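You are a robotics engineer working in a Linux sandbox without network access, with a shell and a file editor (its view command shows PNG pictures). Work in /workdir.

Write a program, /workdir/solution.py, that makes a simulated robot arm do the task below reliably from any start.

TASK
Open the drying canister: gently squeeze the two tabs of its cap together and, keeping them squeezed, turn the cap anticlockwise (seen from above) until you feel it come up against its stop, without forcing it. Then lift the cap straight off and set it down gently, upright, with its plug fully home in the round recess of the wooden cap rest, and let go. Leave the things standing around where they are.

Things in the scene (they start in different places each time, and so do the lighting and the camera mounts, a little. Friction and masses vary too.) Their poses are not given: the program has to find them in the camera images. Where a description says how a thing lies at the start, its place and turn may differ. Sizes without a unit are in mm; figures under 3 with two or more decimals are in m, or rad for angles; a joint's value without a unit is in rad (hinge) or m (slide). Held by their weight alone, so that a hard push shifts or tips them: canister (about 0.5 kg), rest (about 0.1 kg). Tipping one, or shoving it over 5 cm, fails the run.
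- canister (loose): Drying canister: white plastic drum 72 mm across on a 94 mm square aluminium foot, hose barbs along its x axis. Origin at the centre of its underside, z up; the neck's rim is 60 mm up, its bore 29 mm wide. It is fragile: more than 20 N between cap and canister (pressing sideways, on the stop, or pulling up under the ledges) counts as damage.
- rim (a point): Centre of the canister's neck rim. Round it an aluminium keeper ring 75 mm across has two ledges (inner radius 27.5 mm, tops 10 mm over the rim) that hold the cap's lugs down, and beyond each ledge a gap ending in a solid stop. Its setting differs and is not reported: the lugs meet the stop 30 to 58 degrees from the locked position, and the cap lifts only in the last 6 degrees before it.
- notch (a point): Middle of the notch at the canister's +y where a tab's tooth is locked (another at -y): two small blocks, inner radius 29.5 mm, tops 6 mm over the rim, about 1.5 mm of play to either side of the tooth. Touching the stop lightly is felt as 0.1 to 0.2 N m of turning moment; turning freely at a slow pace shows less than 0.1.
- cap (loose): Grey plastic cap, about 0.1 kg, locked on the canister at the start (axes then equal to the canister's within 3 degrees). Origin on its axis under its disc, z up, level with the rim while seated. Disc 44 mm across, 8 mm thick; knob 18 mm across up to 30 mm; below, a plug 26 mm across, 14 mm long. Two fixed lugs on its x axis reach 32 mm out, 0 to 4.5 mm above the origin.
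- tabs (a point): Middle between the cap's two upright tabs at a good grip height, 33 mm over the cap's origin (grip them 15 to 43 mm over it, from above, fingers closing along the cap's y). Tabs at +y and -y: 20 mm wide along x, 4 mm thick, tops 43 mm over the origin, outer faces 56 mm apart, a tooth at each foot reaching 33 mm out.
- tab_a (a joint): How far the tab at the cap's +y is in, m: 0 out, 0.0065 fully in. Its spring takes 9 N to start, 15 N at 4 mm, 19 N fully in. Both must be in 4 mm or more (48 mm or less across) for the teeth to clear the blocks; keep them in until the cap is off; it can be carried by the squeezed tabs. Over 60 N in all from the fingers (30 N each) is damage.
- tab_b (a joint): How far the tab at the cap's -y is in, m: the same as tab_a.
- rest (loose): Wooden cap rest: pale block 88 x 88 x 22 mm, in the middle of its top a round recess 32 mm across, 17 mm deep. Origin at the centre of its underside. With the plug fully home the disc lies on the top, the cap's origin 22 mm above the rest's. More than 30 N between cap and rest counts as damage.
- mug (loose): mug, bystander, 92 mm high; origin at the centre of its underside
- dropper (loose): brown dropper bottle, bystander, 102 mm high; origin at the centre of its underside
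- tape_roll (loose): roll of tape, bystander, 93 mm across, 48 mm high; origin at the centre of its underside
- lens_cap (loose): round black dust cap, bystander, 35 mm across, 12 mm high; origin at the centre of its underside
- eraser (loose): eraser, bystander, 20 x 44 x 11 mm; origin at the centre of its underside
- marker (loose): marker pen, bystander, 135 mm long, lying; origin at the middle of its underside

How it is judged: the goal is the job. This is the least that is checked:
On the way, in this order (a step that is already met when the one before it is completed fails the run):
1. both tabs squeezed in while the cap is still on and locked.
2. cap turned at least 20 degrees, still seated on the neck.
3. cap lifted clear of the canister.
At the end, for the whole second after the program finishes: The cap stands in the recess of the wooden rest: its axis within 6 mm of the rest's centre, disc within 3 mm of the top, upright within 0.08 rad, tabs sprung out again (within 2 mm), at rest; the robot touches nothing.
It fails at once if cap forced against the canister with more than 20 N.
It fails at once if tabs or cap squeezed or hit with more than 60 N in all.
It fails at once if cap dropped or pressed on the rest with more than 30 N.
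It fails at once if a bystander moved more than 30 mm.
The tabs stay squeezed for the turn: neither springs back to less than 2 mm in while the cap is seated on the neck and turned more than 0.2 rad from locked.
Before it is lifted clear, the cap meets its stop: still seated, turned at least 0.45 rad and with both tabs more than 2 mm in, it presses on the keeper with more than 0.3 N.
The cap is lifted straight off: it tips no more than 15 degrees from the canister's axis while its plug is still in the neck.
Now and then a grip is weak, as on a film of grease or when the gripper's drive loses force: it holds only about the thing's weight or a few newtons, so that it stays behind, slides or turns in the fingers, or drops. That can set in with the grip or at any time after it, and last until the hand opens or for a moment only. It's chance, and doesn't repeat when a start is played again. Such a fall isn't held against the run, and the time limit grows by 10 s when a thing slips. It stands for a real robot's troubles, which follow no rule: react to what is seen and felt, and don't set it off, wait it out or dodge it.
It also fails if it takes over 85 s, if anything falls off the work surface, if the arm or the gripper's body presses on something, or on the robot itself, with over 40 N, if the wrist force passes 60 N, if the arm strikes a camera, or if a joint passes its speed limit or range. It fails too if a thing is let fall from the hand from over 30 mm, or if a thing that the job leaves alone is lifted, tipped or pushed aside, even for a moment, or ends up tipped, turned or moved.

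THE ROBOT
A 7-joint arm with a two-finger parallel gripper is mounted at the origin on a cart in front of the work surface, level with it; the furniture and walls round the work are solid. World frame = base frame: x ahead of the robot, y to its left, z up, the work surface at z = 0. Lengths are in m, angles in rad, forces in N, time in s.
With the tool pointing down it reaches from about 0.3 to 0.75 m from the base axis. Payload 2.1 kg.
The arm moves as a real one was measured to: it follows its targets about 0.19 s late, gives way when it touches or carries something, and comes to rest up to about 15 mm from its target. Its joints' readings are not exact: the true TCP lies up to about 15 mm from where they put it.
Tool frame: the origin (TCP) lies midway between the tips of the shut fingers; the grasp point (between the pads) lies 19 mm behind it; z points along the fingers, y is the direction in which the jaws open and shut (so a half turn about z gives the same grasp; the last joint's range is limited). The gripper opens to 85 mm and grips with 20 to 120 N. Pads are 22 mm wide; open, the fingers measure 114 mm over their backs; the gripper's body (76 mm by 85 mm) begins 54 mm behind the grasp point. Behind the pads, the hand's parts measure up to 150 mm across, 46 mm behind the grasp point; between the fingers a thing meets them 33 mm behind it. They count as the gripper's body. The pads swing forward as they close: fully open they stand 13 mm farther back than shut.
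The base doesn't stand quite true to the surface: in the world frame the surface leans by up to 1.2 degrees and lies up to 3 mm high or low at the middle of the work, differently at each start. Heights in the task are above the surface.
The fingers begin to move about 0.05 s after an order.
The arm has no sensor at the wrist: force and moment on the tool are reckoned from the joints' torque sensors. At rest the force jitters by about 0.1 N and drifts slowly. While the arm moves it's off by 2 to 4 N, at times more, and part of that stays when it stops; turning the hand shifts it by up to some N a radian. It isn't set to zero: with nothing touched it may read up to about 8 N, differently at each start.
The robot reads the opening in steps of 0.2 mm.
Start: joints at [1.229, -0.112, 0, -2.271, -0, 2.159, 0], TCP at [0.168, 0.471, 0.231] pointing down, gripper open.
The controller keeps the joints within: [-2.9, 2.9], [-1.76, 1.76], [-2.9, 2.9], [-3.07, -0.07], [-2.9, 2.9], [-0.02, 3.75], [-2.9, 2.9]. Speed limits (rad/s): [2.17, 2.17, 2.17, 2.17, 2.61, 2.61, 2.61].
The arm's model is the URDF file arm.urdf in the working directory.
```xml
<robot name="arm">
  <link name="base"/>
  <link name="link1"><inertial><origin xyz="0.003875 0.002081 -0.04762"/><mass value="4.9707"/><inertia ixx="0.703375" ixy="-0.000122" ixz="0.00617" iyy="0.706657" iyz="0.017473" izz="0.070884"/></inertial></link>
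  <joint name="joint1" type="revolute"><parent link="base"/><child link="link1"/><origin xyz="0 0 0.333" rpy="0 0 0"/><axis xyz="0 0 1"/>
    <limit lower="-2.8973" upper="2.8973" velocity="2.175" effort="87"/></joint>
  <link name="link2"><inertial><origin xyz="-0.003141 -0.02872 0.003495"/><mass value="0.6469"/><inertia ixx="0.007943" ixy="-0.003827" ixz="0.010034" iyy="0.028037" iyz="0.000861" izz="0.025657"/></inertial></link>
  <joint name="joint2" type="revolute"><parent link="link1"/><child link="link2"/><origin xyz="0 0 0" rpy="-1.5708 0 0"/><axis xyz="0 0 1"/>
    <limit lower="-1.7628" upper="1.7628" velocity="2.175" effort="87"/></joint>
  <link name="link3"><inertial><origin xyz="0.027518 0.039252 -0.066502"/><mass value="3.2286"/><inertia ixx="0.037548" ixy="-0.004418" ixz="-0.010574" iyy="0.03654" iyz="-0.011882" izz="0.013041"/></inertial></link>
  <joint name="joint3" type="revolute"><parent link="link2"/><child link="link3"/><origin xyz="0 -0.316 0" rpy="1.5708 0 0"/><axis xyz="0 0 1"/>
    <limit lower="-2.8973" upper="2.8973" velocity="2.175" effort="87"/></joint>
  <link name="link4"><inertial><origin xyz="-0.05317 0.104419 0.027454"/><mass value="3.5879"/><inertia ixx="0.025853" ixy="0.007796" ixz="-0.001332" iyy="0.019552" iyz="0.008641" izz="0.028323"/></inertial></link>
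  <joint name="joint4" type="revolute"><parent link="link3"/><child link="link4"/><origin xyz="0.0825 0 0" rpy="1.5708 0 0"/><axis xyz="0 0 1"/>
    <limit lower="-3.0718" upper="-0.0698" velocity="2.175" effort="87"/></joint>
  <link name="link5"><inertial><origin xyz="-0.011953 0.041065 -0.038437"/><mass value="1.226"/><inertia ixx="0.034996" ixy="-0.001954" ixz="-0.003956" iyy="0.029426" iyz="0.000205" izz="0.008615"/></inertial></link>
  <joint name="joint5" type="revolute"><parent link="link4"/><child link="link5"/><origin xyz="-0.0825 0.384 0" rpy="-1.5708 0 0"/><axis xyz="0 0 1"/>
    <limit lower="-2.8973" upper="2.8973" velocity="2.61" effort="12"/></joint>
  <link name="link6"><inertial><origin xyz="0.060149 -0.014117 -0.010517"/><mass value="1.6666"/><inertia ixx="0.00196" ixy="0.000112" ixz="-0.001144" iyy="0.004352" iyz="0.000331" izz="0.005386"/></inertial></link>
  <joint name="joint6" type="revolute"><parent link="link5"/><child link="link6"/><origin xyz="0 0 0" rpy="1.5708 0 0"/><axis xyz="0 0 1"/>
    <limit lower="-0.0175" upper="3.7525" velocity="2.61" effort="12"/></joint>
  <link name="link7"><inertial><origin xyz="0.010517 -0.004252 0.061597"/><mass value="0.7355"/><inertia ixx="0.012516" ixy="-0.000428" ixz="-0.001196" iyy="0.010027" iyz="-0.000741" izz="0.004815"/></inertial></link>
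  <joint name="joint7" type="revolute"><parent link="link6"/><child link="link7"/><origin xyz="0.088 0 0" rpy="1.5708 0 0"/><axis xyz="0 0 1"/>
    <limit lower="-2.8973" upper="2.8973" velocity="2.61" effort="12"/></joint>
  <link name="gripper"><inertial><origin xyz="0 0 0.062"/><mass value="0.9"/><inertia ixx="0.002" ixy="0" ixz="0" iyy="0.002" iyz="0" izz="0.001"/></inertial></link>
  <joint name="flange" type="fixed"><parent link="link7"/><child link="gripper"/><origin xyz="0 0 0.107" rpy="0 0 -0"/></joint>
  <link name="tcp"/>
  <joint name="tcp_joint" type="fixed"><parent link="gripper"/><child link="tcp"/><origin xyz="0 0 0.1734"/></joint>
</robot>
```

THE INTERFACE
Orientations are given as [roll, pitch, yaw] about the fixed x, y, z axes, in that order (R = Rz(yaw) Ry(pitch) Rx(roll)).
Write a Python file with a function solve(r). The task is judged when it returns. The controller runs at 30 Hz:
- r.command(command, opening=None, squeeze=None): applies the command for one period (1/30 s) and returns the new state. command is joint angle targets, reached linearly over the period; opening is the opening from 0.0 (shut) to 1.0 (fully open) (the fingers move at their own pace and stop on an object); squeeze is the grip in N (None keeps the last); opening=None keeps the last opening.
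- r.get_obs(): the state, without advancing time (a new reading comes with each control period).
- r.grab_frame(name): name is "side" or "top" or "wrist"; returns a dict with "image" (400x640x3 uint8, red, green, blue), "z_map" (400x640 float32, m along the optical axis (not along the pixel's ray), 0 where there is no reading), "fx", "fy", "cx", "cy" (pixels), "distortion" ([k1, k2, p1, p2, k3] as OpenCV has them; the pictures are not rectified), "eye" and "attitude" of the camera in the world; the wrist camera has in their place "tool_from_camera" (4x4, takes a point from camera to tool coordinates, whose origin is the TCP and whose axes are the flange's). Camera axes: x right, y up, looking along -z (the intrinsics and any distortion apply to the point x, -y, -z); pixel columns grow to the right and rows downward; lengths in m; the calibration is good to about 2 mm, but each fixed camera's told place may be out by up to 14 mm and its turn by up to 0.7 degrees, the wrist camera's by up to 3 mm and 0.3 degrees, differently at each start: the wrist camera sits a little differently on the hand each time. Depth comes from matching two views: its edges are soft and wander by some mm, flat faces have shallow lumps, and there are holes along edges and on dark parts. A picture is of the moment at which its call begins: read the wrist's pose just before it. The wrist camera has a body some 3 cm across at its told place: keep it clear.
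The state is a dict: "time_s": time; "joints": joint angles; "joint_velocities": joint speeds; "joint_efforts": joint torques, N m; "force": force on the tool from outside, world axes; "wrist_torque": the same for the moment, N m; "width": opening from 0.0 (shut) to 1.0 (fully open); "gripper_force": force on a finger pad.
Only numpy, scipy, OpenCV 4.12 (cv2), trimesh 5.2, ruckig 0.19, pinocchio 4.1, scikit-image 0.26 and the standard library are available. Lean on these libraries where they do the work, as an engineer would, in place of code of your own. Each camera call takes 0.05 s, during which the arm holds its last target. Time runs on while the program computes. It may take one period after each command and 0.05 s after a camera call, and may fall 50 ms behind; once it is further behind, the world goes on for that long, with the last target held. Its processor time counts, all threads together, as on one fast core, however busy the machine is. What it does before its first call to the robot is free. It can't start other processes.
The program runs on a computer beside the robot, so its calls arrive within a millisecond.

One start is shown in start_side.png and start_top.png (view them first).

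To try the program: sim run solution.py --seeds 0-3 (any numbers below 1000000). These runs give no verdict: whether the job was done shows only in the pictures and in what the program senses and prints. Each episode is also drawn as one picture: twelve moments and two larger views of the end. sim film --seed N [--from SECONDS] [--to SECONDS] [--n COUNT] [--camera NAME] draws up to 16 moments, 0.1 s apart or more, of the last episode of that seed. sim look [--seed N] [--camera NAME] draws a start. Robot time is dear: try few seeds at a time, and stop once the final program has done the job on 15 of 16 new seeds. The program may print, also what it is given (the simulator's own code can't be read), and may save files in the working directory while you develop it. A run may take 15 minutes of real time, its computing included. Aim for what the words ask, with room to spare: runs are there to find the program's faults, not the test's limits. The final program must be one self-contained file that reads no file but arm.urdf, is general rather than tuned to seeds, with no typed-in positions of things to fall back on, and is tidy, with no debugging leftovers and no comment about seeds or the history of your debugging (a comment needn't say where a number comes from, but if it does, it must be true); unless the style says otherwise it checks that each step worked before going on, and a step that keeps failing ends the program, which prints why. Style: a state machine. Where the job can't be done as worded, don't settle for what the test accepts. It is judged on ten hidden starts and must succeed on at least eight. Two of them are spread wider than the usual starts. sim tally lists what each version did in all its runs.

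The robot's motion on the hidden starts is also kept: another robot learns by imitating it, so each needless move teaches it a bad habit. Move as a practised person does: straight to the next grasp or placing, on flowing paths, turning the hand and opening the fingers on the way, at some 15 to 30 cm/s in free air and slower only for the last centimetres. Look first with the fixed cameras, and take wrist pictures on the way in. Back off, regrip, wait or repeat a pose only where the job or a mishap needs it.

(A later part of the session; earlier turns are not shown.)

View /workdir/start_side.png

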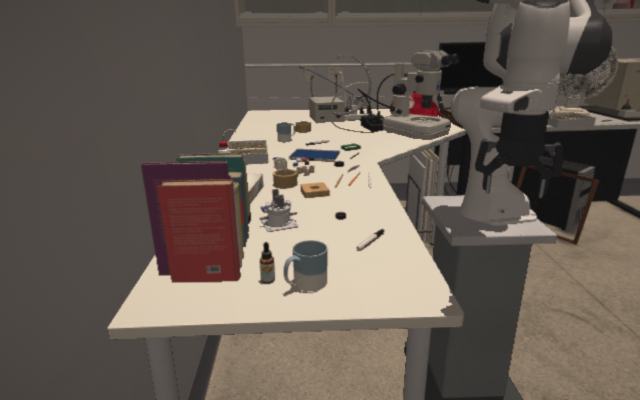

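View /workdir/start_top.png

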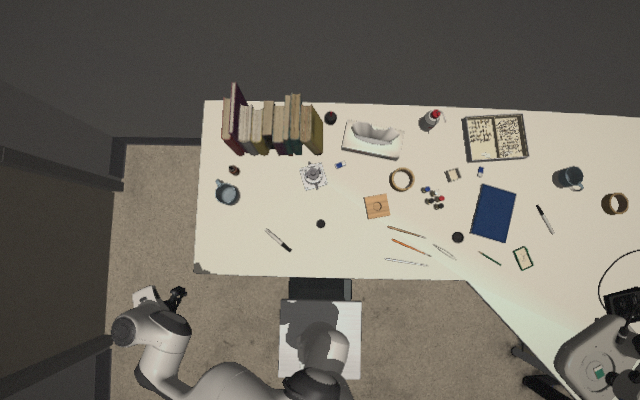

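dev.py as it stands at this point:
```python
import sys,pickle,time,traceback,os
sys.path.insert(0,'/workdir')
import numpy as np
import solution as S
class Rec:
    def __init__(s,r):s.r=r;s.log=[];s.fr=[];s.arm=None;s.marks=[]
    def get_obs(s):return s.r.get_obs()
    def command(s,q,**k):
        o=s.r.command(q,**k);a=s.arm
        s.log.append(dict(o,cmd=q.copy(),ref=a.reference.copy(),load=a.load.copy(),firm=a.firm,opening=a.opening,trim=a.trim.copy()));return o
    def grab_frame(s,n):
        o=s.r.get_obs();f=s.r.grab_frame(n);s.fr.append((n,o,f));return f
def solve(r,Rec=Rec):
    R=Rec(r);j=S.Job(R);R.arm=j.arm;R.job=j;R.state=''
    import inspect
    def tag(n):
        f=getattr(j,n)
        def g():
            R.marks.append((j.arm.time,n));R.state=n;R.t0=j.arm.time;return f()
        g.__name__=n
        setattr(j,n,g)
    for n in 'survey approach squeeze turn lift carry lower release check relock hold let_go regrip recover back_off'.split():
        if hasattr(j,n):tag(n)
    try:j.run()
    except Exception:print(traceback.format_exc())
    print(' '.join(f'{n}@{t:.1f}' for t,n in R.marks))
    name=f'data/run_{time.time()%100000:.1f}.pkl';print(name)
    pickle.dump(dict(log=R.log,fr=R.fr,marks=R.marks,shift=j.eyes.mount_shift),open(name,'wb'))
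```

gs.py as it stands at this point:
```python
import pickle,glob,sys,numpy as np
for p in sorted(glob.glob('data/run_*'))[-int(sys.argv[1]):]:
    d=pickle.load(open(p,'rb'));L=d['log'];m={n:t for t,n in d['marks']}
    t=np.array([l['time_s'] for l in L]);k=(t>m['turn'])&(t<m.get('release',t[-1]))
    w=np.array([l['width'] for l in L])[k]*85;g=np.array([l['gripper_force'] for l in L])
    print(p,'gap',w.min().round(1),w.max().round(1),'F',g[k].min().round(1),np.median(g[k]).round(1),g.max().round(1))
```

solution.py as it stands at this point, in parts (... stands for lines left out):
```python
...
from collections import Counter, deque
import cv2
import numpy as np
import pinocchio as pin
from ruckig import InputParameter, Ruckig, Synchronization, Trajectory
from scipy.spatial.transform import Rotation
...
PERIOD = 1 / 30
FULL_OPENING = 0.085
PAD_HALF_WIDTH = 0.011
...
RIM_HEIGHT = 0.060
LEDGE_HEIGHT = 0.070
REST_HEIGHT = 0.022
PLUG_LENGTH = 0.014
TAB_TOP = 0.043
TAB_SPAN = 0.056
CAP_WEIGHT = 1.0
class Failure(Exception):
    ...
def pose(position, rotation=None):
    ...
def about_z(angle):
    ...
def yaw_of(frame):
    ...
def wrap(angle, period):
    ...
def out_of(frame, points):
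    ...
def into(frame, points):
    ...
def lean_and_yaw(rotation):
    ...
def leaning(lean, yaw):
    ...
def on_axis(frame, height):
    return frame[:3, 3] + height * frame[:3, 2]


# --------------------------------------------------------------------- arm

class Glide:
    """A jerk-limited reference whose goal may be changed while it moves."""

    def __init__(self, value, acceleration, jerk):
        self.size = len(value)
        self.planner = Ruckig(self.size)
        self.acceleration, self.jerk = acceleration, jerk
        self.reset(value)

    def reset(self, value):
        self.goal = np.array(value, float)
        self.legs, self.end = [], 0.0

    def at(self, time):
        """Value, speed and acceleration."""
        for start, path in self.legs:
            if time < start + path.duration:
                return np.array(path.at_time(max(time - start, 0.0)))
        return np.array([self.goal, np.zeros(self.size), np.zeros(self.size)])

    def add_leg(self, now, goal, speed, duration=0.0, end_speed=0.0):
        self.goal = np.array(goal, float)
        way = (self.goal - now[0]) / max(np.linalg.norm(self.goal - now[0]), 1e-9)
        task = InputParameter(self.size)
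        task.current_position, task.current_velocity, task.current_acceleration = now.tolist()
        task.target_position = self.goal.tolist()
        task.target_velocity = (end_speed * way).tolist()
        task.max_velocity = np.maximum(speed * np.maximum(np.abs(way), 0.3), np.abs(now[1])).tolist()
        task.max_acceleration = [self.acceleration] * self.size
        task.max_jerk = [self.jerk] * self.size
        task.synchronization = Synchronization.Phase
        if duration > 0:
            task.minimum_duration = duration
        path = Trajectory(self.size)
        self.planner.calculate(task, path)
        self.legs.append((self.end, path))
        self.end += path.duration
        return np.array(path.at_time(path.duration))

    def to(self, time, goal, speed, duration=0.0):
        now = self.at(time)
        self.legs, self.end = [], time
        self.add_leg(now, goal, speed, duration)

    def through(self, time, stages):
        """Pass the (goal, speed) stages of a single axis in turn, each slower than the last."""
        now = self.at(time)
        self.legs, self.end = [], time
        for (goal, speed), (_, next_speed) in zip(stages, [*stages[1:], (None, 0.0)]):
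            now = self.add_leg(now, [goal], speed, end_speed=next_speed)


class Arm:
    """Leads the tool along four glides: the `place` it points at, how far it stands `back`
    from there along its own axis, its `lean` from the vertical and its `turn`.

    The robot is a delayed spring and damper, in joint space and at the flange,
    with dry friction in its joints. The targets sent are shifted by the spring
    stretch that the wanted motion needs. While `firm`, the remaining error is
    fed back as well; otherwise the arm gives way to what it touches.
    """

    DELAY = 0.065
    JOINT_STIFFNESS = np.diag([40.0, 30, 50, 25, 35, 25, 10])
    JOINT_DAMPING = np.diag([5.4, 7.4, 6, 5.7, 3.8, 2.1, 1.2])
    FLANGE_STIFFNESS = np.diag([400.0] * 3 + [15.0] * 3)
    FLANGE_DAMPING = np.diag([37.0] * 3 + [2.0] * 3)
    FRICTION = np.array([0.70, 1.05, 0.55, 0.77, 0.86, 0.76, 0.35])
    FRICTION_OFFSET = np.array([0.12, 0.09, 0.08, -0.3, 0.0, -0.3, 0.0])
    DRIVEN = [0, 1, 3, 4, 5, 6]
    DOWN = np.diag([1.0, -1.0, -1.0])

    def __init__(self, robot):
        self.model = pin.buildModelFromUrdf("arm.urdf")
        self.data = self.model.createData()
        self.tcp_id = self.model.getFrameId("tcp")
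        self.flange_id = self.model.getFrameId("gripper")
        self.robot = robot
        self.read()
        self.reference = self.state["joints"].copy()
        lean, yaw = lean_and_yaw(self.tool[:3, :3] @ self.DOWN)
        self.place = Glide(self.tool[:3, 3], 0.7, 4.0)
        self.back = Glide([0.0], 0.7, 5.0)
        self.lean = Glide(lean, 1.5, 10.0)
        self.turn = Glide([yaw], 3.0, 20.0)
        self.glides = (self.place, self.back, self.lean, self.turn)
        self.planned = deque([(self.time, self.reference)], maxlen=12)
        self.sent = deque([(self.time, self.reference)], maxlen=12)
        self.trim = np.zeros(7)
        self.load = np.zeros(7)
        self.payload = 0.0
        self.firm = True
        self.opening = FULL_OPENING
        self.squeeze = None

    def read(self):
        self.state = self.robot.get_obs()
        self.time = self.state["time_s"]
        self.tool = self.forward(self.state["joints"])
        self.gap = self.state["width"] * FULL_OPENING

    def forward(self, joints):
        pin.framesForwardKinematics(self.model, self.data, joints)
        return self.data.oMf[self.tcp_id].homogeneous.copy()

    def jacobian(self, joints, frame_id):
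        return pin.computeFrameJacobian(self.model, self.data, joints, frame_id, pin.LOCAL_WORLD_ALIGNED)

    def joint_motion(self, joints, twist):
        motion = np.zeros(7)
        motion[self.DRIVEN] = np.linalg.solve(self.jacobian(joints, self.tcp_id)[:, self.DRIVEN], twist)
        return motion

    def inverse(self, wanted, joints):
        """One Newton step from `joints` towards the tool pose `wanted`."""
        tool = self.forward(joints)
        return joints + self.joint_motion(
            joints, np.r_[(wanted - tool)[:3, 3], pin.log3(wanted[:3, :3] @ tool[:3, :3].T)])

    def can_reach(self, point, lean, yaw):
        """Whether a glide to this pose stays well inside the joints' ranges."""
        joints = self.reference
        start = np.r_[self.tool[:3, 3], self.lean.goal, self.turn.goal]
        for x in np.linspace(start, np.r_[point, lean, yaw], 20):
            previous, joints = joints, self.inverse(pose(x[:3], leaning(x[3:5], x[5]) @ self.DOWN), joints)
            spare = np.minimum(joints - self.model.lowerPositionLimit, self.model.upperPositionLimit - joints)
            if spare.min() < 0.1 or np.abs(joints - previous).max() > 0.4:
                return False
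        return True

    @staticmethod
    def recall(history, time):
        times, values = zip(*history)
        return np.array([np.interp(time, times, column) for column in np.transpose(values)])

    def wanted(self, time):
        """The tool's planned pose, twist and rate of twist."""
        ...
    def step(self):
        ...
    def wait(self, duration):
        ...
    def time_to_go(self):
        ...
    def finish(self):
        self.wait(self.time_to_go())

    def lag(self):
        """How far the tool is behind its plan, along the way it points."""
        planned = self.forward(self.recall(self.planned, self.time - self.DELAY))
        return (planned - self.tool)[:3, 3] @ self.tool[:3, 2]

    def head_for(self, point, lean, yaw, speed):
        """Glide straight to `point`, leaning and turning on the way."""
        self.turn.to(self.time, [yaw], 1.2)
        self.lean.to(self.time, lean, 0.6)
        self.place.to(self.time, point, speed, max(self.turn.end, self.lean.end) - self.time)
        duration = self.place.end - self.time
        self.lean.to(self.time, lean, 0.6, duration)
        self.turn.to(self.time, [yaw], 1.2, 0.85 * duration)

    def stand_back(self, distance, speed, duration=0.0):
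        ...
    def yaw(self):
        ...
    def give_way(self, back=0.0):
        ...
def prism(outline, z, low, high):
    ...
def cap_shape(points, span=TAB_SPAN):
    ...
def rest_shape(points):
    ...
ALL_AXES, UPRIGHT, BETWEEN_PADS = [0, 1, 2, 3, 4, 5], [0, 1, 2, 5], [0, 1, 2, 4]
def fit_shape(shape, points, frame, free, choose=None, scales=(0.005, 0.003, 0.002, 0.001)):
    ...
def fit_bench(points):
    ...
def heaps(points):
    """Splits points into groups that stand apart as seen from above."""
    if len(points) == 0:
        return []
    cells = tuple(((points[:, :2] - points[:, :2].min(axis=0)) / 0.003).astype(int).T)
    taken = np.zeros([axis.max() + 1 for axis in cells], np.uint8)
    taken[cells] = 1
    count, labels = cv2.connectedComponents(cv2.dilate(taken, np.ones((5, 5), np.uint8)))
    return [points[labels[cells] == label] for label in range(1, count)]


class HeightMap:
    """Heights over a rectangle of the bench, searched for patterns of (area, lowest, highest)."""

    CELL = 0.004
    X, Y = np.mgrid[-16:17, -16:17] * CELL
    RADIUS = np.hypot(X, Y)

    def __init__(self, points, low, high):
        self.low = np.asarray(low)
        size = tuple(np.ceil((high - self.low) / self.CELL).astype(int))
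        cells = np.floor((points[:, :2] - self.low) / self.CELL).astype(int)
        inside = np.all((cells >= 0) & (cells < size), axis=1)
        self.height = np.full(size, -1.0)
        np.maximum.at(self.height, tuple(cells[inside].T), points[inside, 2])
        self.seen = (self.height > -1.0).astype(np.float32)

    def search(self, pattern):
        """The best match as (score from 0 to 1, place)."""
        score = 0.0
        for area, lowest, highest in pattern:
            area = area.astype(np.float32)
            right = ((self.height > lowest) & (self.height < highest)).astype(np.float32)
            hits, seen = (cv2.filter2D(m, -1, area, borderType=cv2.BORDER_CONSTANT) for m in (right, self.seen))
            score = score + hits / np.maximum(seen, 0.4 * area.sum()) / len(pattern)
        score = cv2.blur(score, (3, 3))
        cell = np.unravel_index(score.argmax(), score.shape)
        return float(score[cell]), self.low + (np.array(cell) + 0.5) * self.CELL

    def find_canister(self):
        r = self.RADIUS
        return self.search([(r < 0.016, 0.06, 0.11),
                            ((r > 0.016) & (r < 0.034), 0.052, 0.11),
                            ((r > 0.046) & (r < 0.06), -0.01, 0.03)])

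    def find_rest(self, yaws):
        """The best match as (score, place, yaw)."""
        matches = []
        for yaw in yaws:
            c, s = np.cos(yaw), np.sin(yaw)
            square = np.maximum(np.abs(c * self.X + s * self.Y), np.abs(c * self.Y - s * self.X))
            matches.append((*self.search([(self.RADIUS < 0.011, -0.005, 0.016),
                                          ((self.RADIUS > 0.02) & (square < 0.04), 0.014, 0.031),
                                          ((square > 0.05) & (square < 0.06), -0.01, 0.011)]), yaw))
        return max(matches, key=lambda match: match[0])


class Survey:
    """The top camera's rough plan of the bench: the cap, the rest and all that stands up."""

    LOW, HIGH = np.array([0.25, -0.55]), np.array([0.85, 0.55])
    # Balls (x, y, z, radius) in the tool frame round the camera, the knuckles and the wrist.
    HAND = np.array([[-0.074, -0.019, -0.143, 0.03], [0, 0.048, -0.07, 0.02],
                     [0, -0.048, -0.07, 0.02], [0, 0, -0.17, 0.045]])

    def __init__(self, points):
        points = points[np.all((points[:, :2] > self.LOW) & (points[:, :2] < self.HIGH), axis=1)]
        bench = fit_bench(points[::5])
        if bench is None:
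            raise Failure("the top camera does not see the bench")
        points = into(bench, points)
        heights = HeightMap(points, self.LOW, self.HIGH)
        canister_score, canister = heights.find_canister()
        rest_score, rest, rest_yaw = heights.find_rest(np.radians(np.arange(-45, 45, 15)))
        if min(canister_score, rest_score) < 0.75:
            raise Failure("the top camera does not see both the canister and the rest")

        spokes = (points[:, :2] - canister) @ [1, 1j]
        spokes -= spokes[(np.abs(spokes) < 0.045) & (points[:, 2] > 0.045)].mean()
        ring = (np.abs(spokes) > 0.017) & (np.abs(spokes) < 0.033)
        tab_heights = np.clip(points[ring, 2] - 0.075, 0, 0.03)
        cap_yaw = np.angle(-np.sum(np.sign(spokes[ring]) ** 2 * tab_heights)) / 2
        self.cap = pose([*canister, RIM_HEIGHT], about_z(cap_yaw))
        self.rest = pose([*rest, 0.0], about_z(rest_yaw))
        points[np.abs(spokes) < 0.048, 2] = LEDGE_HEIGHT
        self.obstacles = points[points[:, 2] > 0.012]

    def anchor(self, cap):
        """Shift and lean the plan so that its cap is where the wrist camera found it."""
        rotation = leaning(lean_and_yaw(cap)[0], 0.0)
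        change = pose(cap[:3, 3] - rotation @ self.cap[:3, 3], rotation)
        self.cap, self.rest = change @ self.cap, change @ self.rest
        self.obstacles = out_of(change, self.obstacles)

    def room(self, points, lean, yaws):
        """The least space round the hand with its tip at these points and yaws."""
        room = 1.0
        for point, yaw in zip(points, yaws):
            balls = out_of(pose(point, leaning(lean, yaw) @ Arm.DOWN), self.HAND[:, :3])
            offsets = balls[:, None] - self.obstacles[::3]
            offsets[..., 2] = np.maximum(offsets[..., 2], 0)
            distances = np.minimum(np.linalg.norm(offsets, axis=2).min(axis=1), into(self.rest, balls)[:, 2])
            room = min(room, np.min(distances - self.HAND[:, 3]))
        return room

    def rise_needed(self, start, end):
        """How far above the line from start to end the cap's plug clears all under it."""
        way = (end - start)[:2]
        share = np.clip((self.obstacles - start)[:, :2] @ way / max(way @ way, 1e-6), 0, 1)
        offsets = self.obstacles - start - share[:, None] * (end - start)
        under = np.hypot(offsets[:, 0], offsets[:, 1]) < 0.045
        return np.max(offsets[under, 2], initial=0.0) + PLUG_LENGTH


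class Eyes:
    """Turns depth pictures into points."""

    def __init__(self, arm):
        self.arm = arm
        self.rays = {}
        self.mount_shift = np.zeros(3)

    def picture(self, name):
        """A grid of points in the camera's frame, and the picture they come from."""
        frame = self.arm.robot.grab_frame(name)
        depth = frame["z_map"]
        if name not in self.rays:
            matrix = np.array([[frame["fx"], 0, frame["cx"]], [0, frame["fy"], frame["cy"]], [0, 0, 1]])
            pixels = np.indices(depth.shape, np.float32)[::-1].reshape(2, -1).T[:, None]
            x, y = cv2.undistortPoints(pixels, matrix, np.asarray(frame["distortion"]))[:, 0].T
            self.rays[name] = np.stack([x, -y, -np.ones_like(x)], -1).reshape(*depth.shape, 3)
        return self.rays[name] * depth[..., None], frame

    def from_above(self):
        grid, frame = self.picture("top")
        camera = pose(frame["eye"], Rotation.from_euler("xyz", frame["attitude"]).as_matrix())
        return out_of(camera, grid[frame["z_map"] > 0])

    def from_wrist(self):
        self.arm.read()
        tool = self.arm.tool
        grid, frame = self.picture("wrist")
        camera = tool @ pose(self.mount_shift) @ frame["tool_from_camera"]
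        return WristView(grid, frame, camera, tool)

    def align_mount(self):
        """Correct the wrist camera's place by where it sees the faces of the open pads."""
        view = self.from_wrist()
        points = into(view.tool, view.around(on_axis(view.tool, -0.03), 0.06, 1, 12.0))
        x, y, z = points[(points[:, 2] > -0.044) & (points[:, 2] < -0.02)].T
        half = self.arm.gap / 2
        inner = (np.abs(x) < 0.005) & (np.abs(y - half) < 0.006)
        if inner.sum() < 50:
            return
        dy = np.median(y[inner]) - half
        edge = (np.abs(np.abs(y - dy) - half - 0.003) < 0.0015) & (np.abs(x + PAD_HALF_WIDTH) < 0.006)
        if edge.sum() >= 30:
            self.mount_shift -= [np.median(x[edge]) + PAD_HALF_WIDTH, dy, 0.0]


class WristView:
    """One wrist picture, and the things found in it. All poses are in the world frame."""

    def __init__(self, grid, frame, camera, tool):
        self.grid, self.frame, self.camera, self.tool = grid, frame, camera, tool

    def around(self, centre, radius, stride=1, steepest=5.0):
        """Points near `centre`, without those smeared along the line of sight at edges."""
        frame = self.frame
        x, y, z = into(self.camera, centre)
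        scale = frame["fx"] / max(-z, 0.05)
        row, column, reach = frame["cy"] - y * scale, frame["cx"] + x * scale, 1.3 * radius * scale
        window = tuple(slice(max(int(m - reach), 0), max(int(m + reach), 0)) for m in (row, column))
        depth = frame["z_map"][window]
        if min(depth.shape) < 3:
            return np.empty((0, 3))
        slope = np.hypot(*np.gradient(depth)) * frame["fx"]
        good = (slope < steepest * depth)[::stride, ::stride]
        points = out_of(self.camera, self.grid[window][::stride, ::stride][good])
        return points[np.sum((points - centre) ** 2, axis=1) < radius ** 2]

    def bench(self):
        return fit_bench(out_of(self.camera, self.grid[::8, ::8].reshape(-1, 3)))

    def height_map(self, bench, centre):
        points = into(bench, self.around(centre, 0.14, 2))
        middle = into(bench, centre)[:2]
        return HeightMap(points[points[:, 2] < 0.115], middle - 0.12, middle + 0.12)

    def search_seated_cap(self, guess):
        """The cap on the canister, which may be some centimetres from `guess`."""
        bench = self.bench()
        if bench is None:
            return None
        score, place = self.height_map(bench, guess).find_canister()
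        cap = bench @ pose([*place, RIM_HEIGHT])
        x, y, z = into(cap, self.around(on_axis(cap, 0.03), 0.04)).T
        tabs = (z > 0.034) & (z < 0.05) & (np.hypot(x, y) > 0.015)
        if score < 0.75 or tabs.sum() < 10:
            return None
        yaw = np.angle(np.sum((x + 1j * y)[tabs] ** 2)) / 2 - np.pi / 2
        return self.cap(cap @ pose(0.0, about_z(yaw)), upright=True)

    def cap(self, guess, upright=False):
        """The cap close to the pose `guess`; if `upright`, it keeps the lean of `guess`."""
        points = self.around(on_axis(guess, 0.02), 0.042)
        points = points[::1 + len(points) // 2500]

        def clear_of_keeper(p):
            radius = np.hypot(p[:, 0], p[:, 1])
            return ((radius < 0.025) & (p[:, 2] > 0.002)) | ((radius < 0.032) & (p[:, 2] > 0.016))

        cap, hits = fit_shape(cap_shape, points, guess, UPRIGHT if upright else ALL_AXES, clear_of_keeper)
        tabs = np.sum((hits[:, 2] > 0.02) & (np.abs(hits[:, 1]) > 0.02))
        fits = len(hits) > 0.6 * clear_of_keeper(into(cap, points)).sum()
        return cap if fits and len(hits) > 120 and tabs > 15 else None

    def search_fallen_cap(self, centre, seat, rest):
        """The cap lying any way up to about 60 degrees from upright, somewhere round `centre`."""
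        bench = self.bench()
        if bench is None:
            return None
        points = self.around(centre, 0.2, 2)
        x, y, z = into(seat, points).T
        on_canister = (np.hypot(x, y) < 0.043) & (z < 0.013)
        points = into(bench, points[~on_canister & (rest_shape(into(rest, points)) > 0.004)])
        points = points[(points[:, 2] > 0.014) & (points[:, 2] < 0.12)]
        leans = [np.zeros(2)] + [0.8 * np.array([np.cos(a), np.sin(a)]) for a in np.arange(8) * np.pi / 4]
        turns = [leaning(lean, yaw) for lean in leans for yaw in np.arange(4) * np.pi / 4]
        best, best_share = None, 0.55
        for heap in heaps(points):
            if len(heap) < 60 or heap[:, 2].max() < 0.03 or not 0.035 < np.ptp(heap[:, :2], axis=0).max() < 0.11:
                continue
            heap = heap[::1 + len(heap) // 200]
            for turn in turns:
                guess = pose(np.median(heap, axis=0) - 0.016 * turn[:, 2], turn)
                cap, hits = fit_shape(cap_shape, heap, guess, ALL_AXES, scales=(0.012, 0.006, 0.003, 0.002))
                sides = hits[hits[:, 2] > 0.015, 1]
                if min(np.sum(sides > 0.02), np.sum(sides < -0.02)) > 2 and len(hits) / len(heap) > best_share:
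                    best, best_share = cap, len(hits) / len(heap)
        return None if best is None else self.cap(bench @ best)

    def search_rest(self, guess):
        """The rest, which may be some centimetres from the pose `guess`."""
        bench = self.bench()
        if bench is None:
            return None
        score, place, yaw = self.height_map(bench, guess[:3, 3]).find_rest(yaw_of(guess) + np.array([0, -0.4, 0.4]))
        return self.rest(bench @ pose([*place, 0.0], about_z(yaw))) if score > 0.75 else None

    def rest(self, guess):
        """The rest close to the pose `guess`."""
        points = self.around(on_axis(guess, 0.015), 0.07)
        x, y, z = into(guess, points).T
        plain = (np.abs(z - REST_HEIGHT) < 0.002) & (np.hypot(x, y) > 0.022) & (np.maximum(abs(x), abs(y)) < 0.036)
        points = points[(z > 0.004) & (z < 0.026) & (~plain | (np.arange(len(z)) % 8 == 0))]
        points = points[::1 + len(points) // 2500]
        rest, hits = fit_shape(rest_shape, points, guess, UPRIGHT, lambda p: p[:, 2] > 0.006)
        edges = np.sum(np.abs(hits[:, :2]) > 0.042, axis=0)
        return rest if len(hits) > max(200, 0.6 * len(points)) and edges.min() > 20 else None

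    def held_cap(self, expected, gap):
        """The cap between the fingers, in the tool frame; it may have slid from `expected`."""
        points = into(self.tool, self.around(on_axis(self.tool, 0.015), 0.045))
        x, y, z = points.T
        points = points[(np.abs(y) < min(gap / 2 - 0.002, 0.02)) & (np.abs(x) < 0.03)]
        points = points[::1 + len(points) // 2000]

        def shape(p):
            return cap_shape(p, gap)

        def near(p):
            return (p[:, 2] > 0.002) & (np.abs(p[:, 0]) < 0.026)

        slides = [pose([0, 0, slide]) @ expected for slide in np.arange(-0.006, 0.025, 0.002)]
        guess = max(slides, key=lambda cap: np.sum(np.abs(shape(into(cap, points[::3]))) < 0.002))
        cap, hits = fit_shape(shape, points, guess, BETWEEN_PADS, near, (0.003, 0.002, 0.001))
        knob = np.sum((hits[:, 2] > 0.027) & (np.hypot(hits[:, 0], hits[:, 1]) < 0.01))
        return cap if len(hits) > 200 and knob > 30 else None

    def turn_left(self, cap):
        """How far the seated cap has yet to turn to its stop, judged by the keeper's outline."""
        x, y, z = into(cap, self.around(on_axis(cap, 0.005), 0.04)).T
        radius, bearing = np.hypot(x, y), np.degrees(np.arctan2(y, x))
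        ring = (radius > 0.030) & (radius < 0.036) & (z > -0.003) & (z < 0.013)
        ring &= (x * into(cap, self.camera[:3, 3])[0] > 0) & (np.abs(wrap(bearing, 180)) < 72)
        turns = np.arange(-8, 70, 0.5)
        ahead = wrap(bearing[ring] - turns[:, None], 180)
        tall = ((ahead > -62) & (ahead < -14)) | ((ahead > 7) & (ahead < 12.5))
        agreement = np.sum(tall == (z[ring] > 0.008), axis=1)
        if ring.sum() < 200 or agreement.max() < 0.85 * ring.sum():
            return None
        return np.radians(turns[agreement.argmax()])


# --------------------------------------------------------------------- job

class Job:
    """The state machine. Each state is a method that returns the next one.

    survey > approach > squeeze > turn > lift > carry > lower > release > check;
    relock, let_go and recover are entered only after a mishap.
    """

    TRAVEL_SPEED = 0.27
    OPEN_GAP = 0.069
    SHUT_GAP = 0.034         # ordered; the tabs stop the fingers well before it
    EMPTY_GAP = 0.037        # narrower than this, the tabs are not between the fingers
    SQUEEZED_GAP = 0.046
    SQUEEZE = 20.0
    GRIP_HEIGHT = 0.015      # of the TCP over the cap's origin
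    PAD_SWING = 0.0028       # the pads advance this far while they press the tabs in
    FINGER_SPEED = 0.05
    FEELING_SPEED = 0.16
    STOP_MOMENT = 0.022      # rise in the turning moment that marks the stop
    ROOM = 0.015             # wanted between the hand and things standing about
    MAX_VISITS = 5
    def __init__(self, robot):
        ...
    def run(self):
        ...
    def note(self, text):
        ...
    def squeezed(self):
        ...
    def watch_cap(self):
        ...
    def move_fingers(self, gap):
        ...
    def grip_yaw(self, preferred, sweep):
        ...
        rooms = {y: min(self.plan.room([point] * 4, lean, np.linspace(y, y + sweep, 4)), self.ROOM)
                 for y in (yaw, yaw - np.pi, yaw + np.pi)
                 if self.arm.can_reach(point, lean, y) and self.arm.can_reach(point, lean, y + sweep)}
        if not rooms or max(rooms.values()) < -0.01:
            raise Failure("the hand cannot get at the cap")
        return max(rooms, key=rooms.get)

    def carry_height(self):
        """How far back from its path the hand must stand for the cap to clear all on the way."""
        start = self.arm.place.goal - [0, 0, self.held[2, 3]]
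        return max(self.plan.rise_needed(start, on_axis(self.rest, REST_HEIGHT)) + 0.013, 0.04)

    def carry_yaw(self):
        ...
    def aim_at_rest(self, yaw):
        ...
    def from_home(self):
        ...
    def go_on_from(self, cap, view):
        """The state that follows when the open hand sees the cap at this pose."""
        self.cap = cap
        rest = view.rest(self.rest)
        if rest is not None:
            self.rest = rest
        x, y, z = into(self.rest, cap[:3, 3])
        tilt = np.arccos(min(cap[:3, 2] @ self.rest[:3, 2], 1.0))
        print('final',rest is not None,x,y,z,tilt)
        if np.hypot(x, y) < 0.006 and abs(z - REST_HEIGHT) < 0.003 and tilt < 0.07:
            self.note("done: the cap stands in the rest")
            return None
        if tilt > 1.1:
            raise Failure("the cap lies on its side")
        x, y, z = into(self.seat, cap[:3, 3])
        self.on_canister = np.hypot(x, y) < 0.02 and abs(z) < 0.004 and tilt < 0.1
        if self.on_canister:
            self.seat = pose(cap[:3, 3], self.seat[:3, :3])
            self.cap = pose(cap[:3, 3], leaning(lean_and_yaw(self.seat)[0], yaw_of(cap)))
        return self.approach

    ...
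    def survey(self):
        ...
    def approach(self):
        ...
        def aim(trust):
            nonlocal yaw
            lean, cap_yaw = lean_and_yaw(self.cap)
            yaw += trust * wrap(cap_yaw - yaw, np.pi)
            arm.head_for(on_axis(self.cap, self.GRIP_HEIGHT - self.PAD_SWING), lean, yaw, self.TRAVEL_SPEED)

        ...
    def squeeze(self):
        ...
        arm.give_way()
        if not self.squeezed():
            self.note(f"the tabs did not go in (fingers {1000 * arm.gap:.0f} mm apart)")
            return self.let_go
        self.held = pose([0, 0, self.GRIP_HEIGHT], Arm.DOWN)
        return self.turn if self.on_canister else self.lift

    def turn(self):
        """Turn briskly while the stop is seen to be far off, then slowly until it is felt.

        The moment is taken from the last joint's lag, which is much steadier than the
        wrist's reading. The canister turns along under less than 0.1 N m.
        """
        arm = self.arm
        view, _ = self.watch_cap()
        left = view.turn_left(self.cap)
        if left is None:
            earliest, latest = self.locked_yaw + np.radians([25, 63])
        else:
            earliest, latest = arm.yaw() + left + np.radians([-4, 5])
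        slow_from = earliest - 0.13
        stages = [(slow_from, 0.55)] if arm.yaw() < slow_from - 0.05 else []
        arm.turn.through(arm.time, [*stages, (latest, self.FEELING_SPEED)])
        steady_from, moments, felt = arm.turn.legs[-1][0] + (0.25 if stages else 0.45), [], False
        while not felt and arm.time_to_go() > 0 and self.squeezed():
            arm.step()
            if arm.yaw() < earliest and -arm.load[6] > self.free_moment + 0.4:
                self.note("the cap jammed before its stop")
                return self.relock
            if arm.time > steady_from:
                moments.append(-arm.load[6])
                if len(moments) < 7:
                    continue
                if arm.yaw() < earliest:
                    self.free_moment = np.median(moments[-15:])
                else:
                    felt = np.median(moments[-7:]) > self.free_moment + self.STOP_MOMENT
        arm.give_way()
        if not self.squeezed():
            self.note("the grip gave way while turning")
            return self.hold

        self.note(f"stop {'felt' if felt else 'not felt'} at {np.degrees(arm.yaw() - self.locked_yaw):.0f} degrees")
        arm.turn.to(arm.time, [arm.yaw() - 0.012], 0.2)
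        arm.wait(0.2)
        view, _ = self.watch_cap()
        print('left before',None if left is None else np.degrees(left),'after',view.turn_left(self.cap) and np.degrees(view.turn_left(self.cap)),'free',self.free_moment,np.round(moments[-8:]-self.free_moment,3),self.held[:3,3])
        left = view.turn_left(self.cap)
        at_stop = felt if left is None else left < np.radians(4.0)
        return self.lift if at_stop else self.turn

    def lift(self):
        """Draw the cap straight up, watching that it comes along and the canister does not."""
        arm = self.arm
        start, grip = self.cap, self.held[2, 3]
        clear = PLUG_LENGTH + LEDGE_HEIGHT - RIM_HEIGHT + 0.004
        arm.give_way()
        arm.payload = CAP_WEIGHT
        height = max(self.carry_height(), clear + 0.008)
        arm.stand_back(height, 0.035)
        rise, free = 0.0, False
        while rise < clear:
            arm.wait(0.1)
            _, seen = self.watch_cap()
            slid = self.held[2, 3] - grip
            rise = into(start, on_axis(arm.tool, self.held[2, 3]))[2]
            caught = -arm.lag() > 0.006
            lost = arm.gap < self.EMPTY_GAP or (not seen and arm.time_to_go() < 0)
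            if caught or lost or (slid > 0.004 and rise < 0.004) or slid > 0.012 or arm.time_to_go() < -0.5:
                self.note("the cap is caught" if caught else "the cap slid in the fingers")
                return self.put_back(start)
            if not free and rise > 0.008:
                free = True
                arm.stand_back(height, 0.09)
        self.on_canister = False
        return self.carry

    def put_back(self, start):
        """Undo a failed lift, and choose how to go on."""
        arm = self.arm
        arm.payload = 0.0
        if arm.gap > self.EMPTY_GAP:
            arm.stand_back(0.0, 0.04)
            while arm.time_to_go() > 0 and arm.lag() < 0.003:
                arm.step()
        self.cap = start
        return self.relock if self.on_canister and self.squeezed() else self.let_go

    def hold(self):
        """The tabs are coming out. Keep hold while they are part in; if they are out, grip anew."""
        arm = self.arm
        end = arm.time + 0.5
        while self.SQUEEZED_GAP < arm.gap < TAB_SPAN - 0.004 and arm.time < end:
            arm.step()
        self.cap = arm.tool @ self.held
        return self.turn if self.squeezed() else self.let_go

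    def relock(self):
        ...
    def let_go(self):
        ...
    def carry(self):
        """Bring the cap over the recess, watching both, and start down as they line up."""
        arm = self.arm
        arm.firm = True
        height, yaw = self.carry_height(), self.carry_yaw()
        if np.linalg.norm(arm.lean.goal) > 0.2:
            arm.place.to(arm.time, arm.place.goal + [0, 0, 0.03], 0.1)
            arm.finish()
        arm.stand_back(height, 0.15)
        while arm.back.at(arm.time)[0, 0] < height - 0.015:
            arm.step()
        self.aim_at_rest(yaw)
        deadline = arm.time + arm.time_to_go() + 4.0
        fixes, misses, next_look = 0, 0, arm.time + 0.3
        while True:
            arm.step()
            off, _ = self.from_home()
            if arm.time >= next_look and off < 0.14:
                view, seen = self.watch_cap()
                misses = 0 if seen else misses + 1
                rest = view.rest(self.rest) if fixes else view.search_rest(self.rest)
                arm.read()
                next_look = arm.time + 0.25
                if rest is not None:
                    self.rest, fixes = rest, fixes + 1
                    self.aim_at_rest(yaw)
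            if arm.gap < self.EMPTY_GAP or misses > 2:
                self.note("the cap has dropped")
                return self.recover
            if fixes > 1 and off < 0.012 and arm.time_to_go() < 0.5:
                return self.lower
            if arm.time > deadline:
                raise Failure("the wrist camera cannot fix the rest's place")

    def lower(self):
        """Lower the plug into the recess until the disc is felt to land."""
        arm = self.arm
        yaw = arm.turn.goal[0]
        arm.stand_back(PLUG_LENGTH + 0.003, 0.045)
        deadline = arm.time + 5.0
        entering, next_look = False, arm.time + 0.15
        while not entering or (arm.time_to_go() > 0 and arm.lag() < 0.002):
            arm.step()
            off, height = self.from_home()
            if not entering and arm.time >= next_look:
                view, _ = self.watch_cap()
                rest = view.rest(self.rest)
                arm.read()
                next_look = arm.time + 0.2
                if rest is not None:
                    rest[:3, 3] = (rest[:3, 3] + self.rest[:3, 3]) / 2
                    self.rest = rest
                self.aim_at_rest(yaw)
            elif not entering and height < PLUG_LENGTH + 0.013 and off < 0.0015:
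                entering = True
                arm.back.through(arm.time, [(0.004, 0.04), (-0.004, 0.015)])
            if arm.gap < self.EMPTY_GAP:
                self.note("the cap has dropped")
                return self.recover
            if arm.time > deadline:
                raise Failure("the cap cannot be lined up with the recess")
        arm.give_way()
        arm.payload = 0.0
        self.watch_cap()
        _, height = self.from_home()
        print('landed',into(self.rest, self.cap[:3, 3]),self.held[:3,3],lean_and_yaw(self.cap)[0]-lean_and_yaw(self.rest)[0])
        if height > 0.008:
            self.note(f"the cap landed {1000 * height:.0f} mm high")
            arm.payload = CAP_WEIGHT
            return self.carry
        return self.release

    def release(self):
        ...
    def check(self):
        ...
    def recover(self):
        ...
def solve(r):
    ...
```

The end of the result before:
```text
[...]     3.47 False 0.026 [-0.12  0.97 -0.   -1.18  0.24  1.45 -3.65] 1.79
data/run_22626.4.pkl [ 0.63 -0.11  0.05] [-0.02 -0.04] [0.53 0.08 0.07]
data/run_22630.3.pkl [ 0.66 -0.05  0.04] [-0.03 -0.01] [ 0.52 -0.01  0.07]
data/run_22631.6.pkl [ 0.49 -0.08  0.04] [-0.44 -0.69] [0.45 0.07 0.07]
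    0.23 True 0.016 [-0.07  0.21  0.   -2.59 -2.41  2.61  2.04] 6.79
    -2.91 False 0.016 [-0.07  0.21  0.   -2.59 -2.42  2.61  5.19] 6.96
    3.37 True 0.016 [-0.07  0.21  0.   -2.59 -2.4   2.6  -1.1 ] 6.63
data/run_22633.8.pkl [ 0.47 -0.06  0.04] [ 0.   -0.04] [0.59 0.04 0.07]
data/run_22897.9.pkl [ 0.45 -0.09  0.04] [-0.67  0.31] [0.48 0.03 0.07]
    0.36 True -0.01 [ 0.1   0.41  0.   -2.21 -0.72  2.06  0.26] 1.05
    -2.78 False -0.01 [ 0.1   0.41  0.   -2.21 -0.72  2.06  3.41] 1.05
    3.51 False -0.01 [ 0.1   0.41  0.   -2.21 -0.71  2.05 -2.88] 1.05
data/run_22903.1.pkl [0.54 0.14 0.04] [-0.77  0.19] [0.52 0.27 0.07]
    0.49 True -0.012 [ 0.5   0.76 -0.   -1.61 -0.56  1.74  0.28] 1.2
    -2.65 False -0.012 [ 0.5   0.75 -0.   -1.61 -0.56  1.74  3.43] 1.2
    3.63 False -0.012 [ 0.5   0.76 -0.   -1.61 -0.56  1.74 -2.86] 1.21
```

```bash
cd /workdir; python - <<'E'
def rep(a,b):
    global s
    assert a in s,a
    s=s.replace(a,b)
s=open('part1.py').read()
a=s.index('    def can_reach');b=s.index('    @staticmethod\n    def recall')
s=s[:a]+'''    def joint_path(self, point, lean, yaw):
        """The joints at even steps of a glide to this pose."""
        start = np.r_[self.tool[:3, 3], self.lean.at(self.time)[0], self.turn.at(self.time)[0]]
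        path = [self.reference]
        for x in np.linspace(start, np.r_[point, lean, yaw], 21)[1:]:
            path.append(self.inverse(pose(x[:3], leaning(x[3:5], x[5]) @ self.DOWN), path[-1]))
        return np.array(path)

    def can_reach(self, point, lean, yaw):
        path = self.joint_path(point, lean, yaw)
        spare = np.minimum(path - self.model.lowerPositionLimit, self.model.upperPositionLimit - path)
        return spare.min() > 0.1 and np.abs(np.diff(path, axis=0)).max() < 0.4

'''+s[b:]
rep('''        self.turn.to(self.time, [yaw], 1.2)
        self.lean.to(self.time, lean, 0.6)
        self.place.to(self.time, point, speed, max(self.turn.end, self.lean.end) - self.time)
''','''        duration = 0.0
        if np.linalg.norm(lean - self.lean.at(self.time)[0]) > 0.1:
            steps = np.abs(np.diff(self.joint_path(point, lean, yaw), axis=0))
            duration = min(steps.max(), 0.4) * len(steps) / self.LEANING_JOINT_SPEED
        self.turn.to(self.time, [yaw], 1.2, duration)
        self.lean.to(self.time, lean, 0.6)
        self.place.to(self.time, point, speed, max(self.turn.end, self.lean.end) - self.time)
''')
rep("    DRIVEN = [0, 1, 3, 4, 5, 6]\n","    DRIVEN = [0, 1, 3, 4, 5, 6]      # the third joint is left where it is\n    LEANING_JOINT_SPEED = 1.2\n")
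rep('''        """Pass the (goal, speed) stages of a single axis in turn, each slower than the last."""
''','''        """Pass the (goal, speed) stages of a single axis in turn, each slower than the last.
        Returns the time at which the last stage begins."""
''')
rep("end_speed=next_speed)\n","end_speed=next_speed)\n        return self.legs[-1][0]\n")
open('part1.py','w').write(s)

s=open('part2.py').read()
rep("half = self.arm.gap / 2\n","half = self.arm.gap / 2 + 0.0003      # the pads stand slightly wider than is read\n")
a=s.index('    def search_rest');b=s.index('    def held_cap')
s=s[:a]+'''    def search_rest(self, guess):
        """The rest, with its recess in plain view; it may be some centimetres from `guess`."""
        bench = self.bench()
        if bench is None:
            return None
        yaws = yaw_of(guess) + np.array([0, -0.4, 0.4])
        score, place, yaw = self.height_map(bench, guess[:3, 3]).find_rest(yaws)
        rest = self.rest(bench @ pose([*place, 0.0], about_z(yaw))) if score > 0.75 else None
        if rest is None:
            return None
        x, y, z = into(rest, self.around(on_axis(rest, 0.012), 0.025)).T
        return rest if np.sum((np.hypot(x, y) < 0.017) & (z > 0.002) & (z < 0.018)) > 40 else None

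    def rest(self, guess):
        """The rest close to the pose `guess`."""
        seen = self.around(on_axis(guess, 0.015), 0.07)
        x, y, z = into(guess, seen).T
        plain = (np.abs(z - REST_HEIGHT) < 0.002) & (np.hypot(x, y) > 0.022) & (np.maximum(abs(x), abs(y)) < 0.036)
        points = seen[(z > 0.004) & (z < 0.026) & (~plain | (np.arange(len(z)) % 8 == 0))]
        points = points[::1 + len(points) // 2500]
        rest, hits = fit_shape(rest_shape, points, guess, UPRIGHT, lambda p: p[:, 2] > 0.006)
        edges = np.sum(np.abs(hits[:, :2]) > 0.042, axis=0)
        x, y, z = into(rest, seen).T
        within = (np.maximum(abs(x), abs(y)) < 0.041) & (np.hypot(x, y) > 0.02)
        solid = np.sum(within & (z < 0.015)) < 0.02 * within.sum()
        return rest if solid and len(hits) > max(200, 0.65 * len(points)) and edges.min() > 20 else None

'''+s[b:]
open('part2.py','w').write(s)

s=open('part3.py').read()
rep("arm.head_for(on_axis(self.cap, self.GRIP_HEIGHT - self.PAD_SWING), lean, yaw, self.TRAVEL_SPEED)",
    "point = on_axis(self.cap, self.GRIP_HEIGHT - self.PAD_SWING) - self.SIGHT_BIAS * leaning(lean, yaw)[:, 0]\n            arm.head_for(point, lean, yaw, self.TRAVEL_SPEED)")
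rep("    FINGER_SPEED = 0.05\n","    SIGHT_BIAS = 0.0007      # the cap looks this much farther from the camera than it is\n    FINGER_SPEED = 0.05\n")
a=s.index('    def turn(self)');b=s.index('    def lift(self)')
s=s[:a]+'''    def turn(self):
        """Turn briskly while the stop is seen to be far off, then slowly until it is felt.

        The moment is taken from the last joint's lag, which is much steadier than the
        wrist's reading: the canister turns along under less than 0.1 N m.
        """
        arm = self.arm
        view, _ = self.watch_cap()
        left = view.turn_left(self.cap)
        if left is None:
            earliest, latest = self.locked_yaw + np.radians([25, 63])
        else:
            earliest, latest = arm.yaw() + left + np.radians([-5, 5])
        brisk = [(earliest - 0.11, 0.55)] if arm.yaw() < earliest - 0.16 else []
        slow_from = arm.turn.through(arm.time, [*brisk, (latest, self.FEELING_SPEED)])
        moments, felt = [], False
        while not felt and arm.time_to_go() > 0 and self.squeezed():
            arm.step()
            early = arm.yaw() < earliest
            if early and arm.turning_moment() > self.free_moment + 0.4:
                self.note("the cap jammed before its stop")
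                return self.relock
            if arm.time > slow_from + 0.25:
                moments.append(arm.turning_moment())
            if len(moments) >= 7 and early:
                self.free_moment = np.median(moments[-15:])
            elif len(moments) >= 7:
                felt = np.median(moments[-7:]) > self.free_moment + self.STOP_MOMENT
        if felt:
            self.note(f"stop felt at {np.degrees(arm.yaw() - self.locked_yaw):.0f} degrees")
            # One lug touches first; a little more turn brings the other to its stop too.
            arm.turn.to(arm.time, arm.turn.at(arm.time)[0] + 0.028, self.FEELING_SPEED)
            while arm.time_to_go() > 0 and arm.turning_moment() < self.free_moment + 0.15:
                arm.step()
        arm.give_way()
        if not self.squeezed():
            self.note("the grip gave way while turning")
            return self.hold

        arm.turn.to(arm.time, [arm.yaw() - 0.008], 0.2)
        arm.wait(0.1)
        view, _ = self.watch_cap()
        print('left',None if left is None else np.degrees(left).round(1),view.turn_left(self.cap) and np.degrees(view.turn_left(self.cap)).round(1),'free',round(self.free_moment,3),np.round(moments[-8:]-self.free_moment,3),(self.held[:3,3]*1e3).round(1))
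        left = view.turn_left(self.cap)
        at_stop = felt if left is None else left < np.radians(3.0)
        return self.lift if at_stop else self.turn

'''+s[b:]
a=s.index('        rise, free = 0.0, False');b=s.index('    def hold(self)')
s=s[:a]+'''        rise, free, next_look = 0.0, False, arm.time + 0.15
        while rise < clear:
            arm.step()
            if arm.time >= next_look:
                self.watch_cap()
                next_look = arm.time + 0.09
            slid = self.held[2, 3] - grip
            rise = into(start, out_of(arm.tool, self.held[:3, 3]))[2]
            if -arm.lag() > 0.005 and not free:
                self.note("the cap is caught")
                self.put_back(start)
                return self.turn if self.on_canister and self.squeezed() else self.let_go
            stayed = (slid > 0.004 and rise < 0.006) or slid > 0.012 or arm.time_to_go() < -0.5
            if stayed or arm.gap < self.EMPTY_GAP:
                self.note("the cap slid in the fingers")
                self.put_back(start)
                return self.relock if self.on_canister and self.squeezed() else self.let_go
            if not free and rise > 0.009:
                free = True
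                arm.stand_back(height, 0.09)
        return self.carry

'''+s[b:]
rep('''    def carry_height(self):''','''    def put_back(self, start):
        """Undo a failed lift that began with the cap at `start`."""
        arm = self.arm
        arm.payload = 0.0
        if arm.gap > self.EMPTY_GAP:
            arm.stand_back(arm.back.at(arm.time)[0, 0], 0.025)
            arm.wait(arm.back.end - arm.time)
            arm.stand_back(0.0, 0.025)
            while arm.time_to_go() > 0 and arm.lag() < 0.003:
                arm.step()
        arm.give_way()
        self.cap = start
        self.held = np.linalg.inv(arm.tool) @ start

    def carry_height(self):''')
rep('''            arm.stand_back(arm.back.at(arm.time)[0, 0], 0.025)
            arm.wait(arm.back.end - arm.time)
            arm.stand_back(0.0, 0.025)
''','''            arm.back.reset(arm.back.at(arm.time)[0])
            arm.stand_back(0.0, 0.025)
''')
rep("        arm.firm = True\n        height, yaw","        arm.firm, self.on_canister = True, False\n        height, yaw")
rep("rest = view.rest(self.rest) if fixes else view.search_rest(self.rest)\n","""rest = view.search_rest(self.rest)
                if rest is None and (fixes or off < 0.02):
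                    rest = view.rest(self.rest)
""")
rep("off < 0.14:","off < 0.13:")
rep("arm.stand_back(PLUG_LENGTH + 0.003, 0.045)","arm.stand_back(PLUG_LENGTH + 0.006, 0.06)")
rep("[(0.004, 0.04), (-0.004, 0.015)]","[(PLUG_LENGTH + 0.002, 0.06), (-0.004, 0.02)]")
rep("        print('final',rest is not None,x,y,z,tilt)","        print('final',rest is not None,np.round([x*1e3,y*1e3,z*1e3,tilt*57.3],1))")
rep("        print('landed',into(self.rest, self.cap[:3, 3]),self.held[:3,3],lean_and_yaw(self.cap)[0]-lean_and_yaw(self.rest)[0])\n","")
open('part3.py','w').write(s)
s=open('part1.py').read()
rep('''    def head_for(''','''    def turning_moment(self):
        """The moment that drives the last joint anticlockwise, its own friction included."""
        return -self.load[6]

    def head_for(''')
open('part1.py','w').write(s)
s=open('dev.py').read()
rep("s.fr.append((n,o,f));return f","s.fr.append((n,o,{k:v for k,v in f.items() if k!='image'}));return f")
rep("fr=R.fr,","fr=R.fr[:45],")
open('dev.py','w').write(s)
E
cat part1.py part2.py part3.py > solution.py
cat > t8.py <<'E'
from solution import *
import pickle,sys,glob,time
np.set_printoptions(suppress=True,linewidth=220,precision=1)
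class R:
    def get_obs(s):return s.o
    def grab_frame(s,n):return s.f
r=R();tm=[]
for p in sorted(glob.glob('data/run_*'))[2:]:
    try:d=pickle.load(open(p,'rb'))
    except Exception:continue
    m=dict((n,t) for t,n in d['marks'][::-1])
    if 'release' not in m:continue
    _,r.o,r.f=d['fr'][0];e=Eyes(Arm(r));e.mount_shift=d['shift'];pl=Survey(e.from_above())
    _,r.o,r.f=d['fr'][4];seat=e.from_wrist().search_seated_cap(pl.cap[:3,3]);pl.anchor(seat)
    o=[];rest=pl.rest;fix=0
    for _,r.o,r.f in d['fr']:
        if r.o['time_s']<m['carry']+.1:continue
        v=e.from_wrist();t=time.time();a=v.search_rest(rest);k='S'
        if a is None and fix:a=v.rest(rest);k='t'
        tm.append(time.time()-t)
        if a is not None:rest=a;fix=1
        o.append((k,a,np.linalg.norm((v.tool-pl.rest)[:2,3])))
    print(p[9:16],(rest-pl.rest)[:3,3]*1e3,*[f'{dd*1e3:.0f}:'+('-' if a is None else k+str((a-rest)[:2,3]*1e3)) for k,a,dd in o])
print(max(tm),np.mean(tm))
E
OMP_NUM_THREADS=1 python t8.py
```

```text
22403.1 [-3.1 -6.3 -2.8] 250:- 183:S[1.7 3.6] 95:S[0.5 2. ] 19:S[-1.1  0.3] 8:t[-0.2  0.1] 8:t[-0.5  0.3] 7:t[-1.  1.] 8:t[0. 0.]
22406.4 [-4.4 -1.2  0.2] 473:- 410:- 323:- 239:- 154:S[1.2 1.9] 70:S[-0.   0.7] 4:t[-0.1  0.4] 5:t[-0.4  0.2] 4:t[-0.5  1. ] 5:t[0. 0.]
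22406.6 [ 0.2  4.2 -3.6] 302:- 240:- 152:S[2.  1.5] 69:S[0.8 0.9] 7:t[-0.3  0.1] 6:t[-0.5  0.6] 5:t[-1.1  1.1] 6:t[0. 0.]
22407.4 [-5.8 -2.  -3.4] 267:- 192:S[1.3 2.7] 105:S[0.4 1. ] 27:S[-0.9 -1. ] 6:t[-0.2 -0.2] 8:t[-0.4  0.3] 7:t[-0.9  0.8] 7:t[0. 0.]
22448.7 [-3.3  0.2 -1.4] 276:- 214:- 126:S[1.3 1.5] 44:S[ 0.2 -0. ] 3:t[-0.3  0.2] 3:t[-0.5  0.7] 3:t[-1.1  0.7] 4:t[0. 0.]
22449.5 [-7.9 -3.6  0.6] 238:- 172:S[2.5 4.3] 85:S[1.  2.9] 13:t[-0.5  2.1] 11:t[-0.9  2.3] 11:t[-0.5  0.7] 10:t[-1.1  0.9] 10:t[0. 0.]
22457.3 [ 1.6 -2.3 -1.2] 160:S[2.1 2.1] 98:S[1.6 1. ] 19:S[ 0.4 -1.1] 3:t[-0.1 -0.2] 3:t[-0.4  0.5] 4:t[-0.8  0.8] 3:t[0. 0.]
22458.0 [-0.3  0.1  1.5] 308:- 246:- 158:S[0.7 2.6] 74:S[0.2 0.8] 0:t[ 0.5 -0.1] 1:t[0.  0.2] 1:t[-0.6  0.2] 1:t[0. 0.]
22470.7 [ 0.1 -7.6 -2.9] 133:S[1.8 4.2] 70:S[0.8 2.9] 6:t[-0.7  1.9] 6:t[-1.2  2.6] 6:t[-1.1  1.2] 6:t[0. 0.]
22479.8 [ -6.6 -11.7  -1.5] 364:- 297:- 208:S[1.5 4.6] 123:S[0.7 2.3] 41:S[-0.3  0.2] 13:t[-0.4  0. ] 13:t[-0.5  0.1] 13:t[-0.9  0.5] 13:t[0. 0.]
22480.3 [ 0.9 -0.1  0.4] 273:- 200:- 112:S[0.7 0.7] 33:S[-0.7 -0.4] 2:t[-0.3  0.2] 2:t[-0.6  0.4] 1:t[-1.1  0.8] 3:t[0. 0.]
22482.1 [0.6 0.6 1.9] 257:- 189:S[-0.   1.4] 101:S[-0.1  0.6] 24:S[-0.8 -0.2] 1:t[-0.1  0.2] 0:t[-0.3  0.3] 1:t[-0.8  0.5] 1:t[0. 0.]
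22492.9 [-5.5 -5.7 -3.4] 255:- 186:- 98:S[0.6 1. ] 22:S[ 0.5 -1.3] 9:t[0.1 0.1] 9:t[-0.2  0.3] 8:t[-1.   0.9] 9:t[0. 0.]
22503.2 [-2.7 -1.2  0.3] 170:- 99:S[0.7 2.5] 19:S[-0.4  1. ] 6:t[-0.2  2.4] 4:t[-0.5  2.7] 4:t[-0.8  1. ] 5:t[0. 0.]
22504.9 [-5.8 -8.8 -0.7] 506:- 443:- 354:- 269:- 184:- 99:S[1.8 0.7] 21:t[ 0.7 -0.5] 8:t[-0.3  0.2] 9:t[-0.3  0.5] 9:t[ 0.  -0.9] 8:t[0. 0.]
22511.6 [-1.2 -5.3 -2.4] 297:- 229:- 142:S[2.  2.1] 58:S[0.9 1. ] 5:t[-0.1  0.4] 5:t[-0.4  0.4] 5:t[-1.   1.2] 4:t[0. 0.]
22822.1 [-11.   -3.4   0.1] 137:- 61:S[-0.3  0.6] 33:S[-0.6  0.8] 44:S[-0.6  1.1] 45:S[-0.9  1.6] 46:S[-0.4  1. ] 40:S[-0.5  1.1] 14:t[-0.3  0.5] 14:t[-0.2  0.6] 13:t[-0.9  0.9] 15:t[0. 0.]
22862.8 [-6.1 -7.   1.7] 134:S[1.5 4.3] 52:S[-0.2  2.6] 8:t[-0.2  0.5] 9:t[-0.2  0.5] 8:t[-0.6  1.2] 9:t[0. 0.]
0.030267953872680664 0.022719569757682124
```

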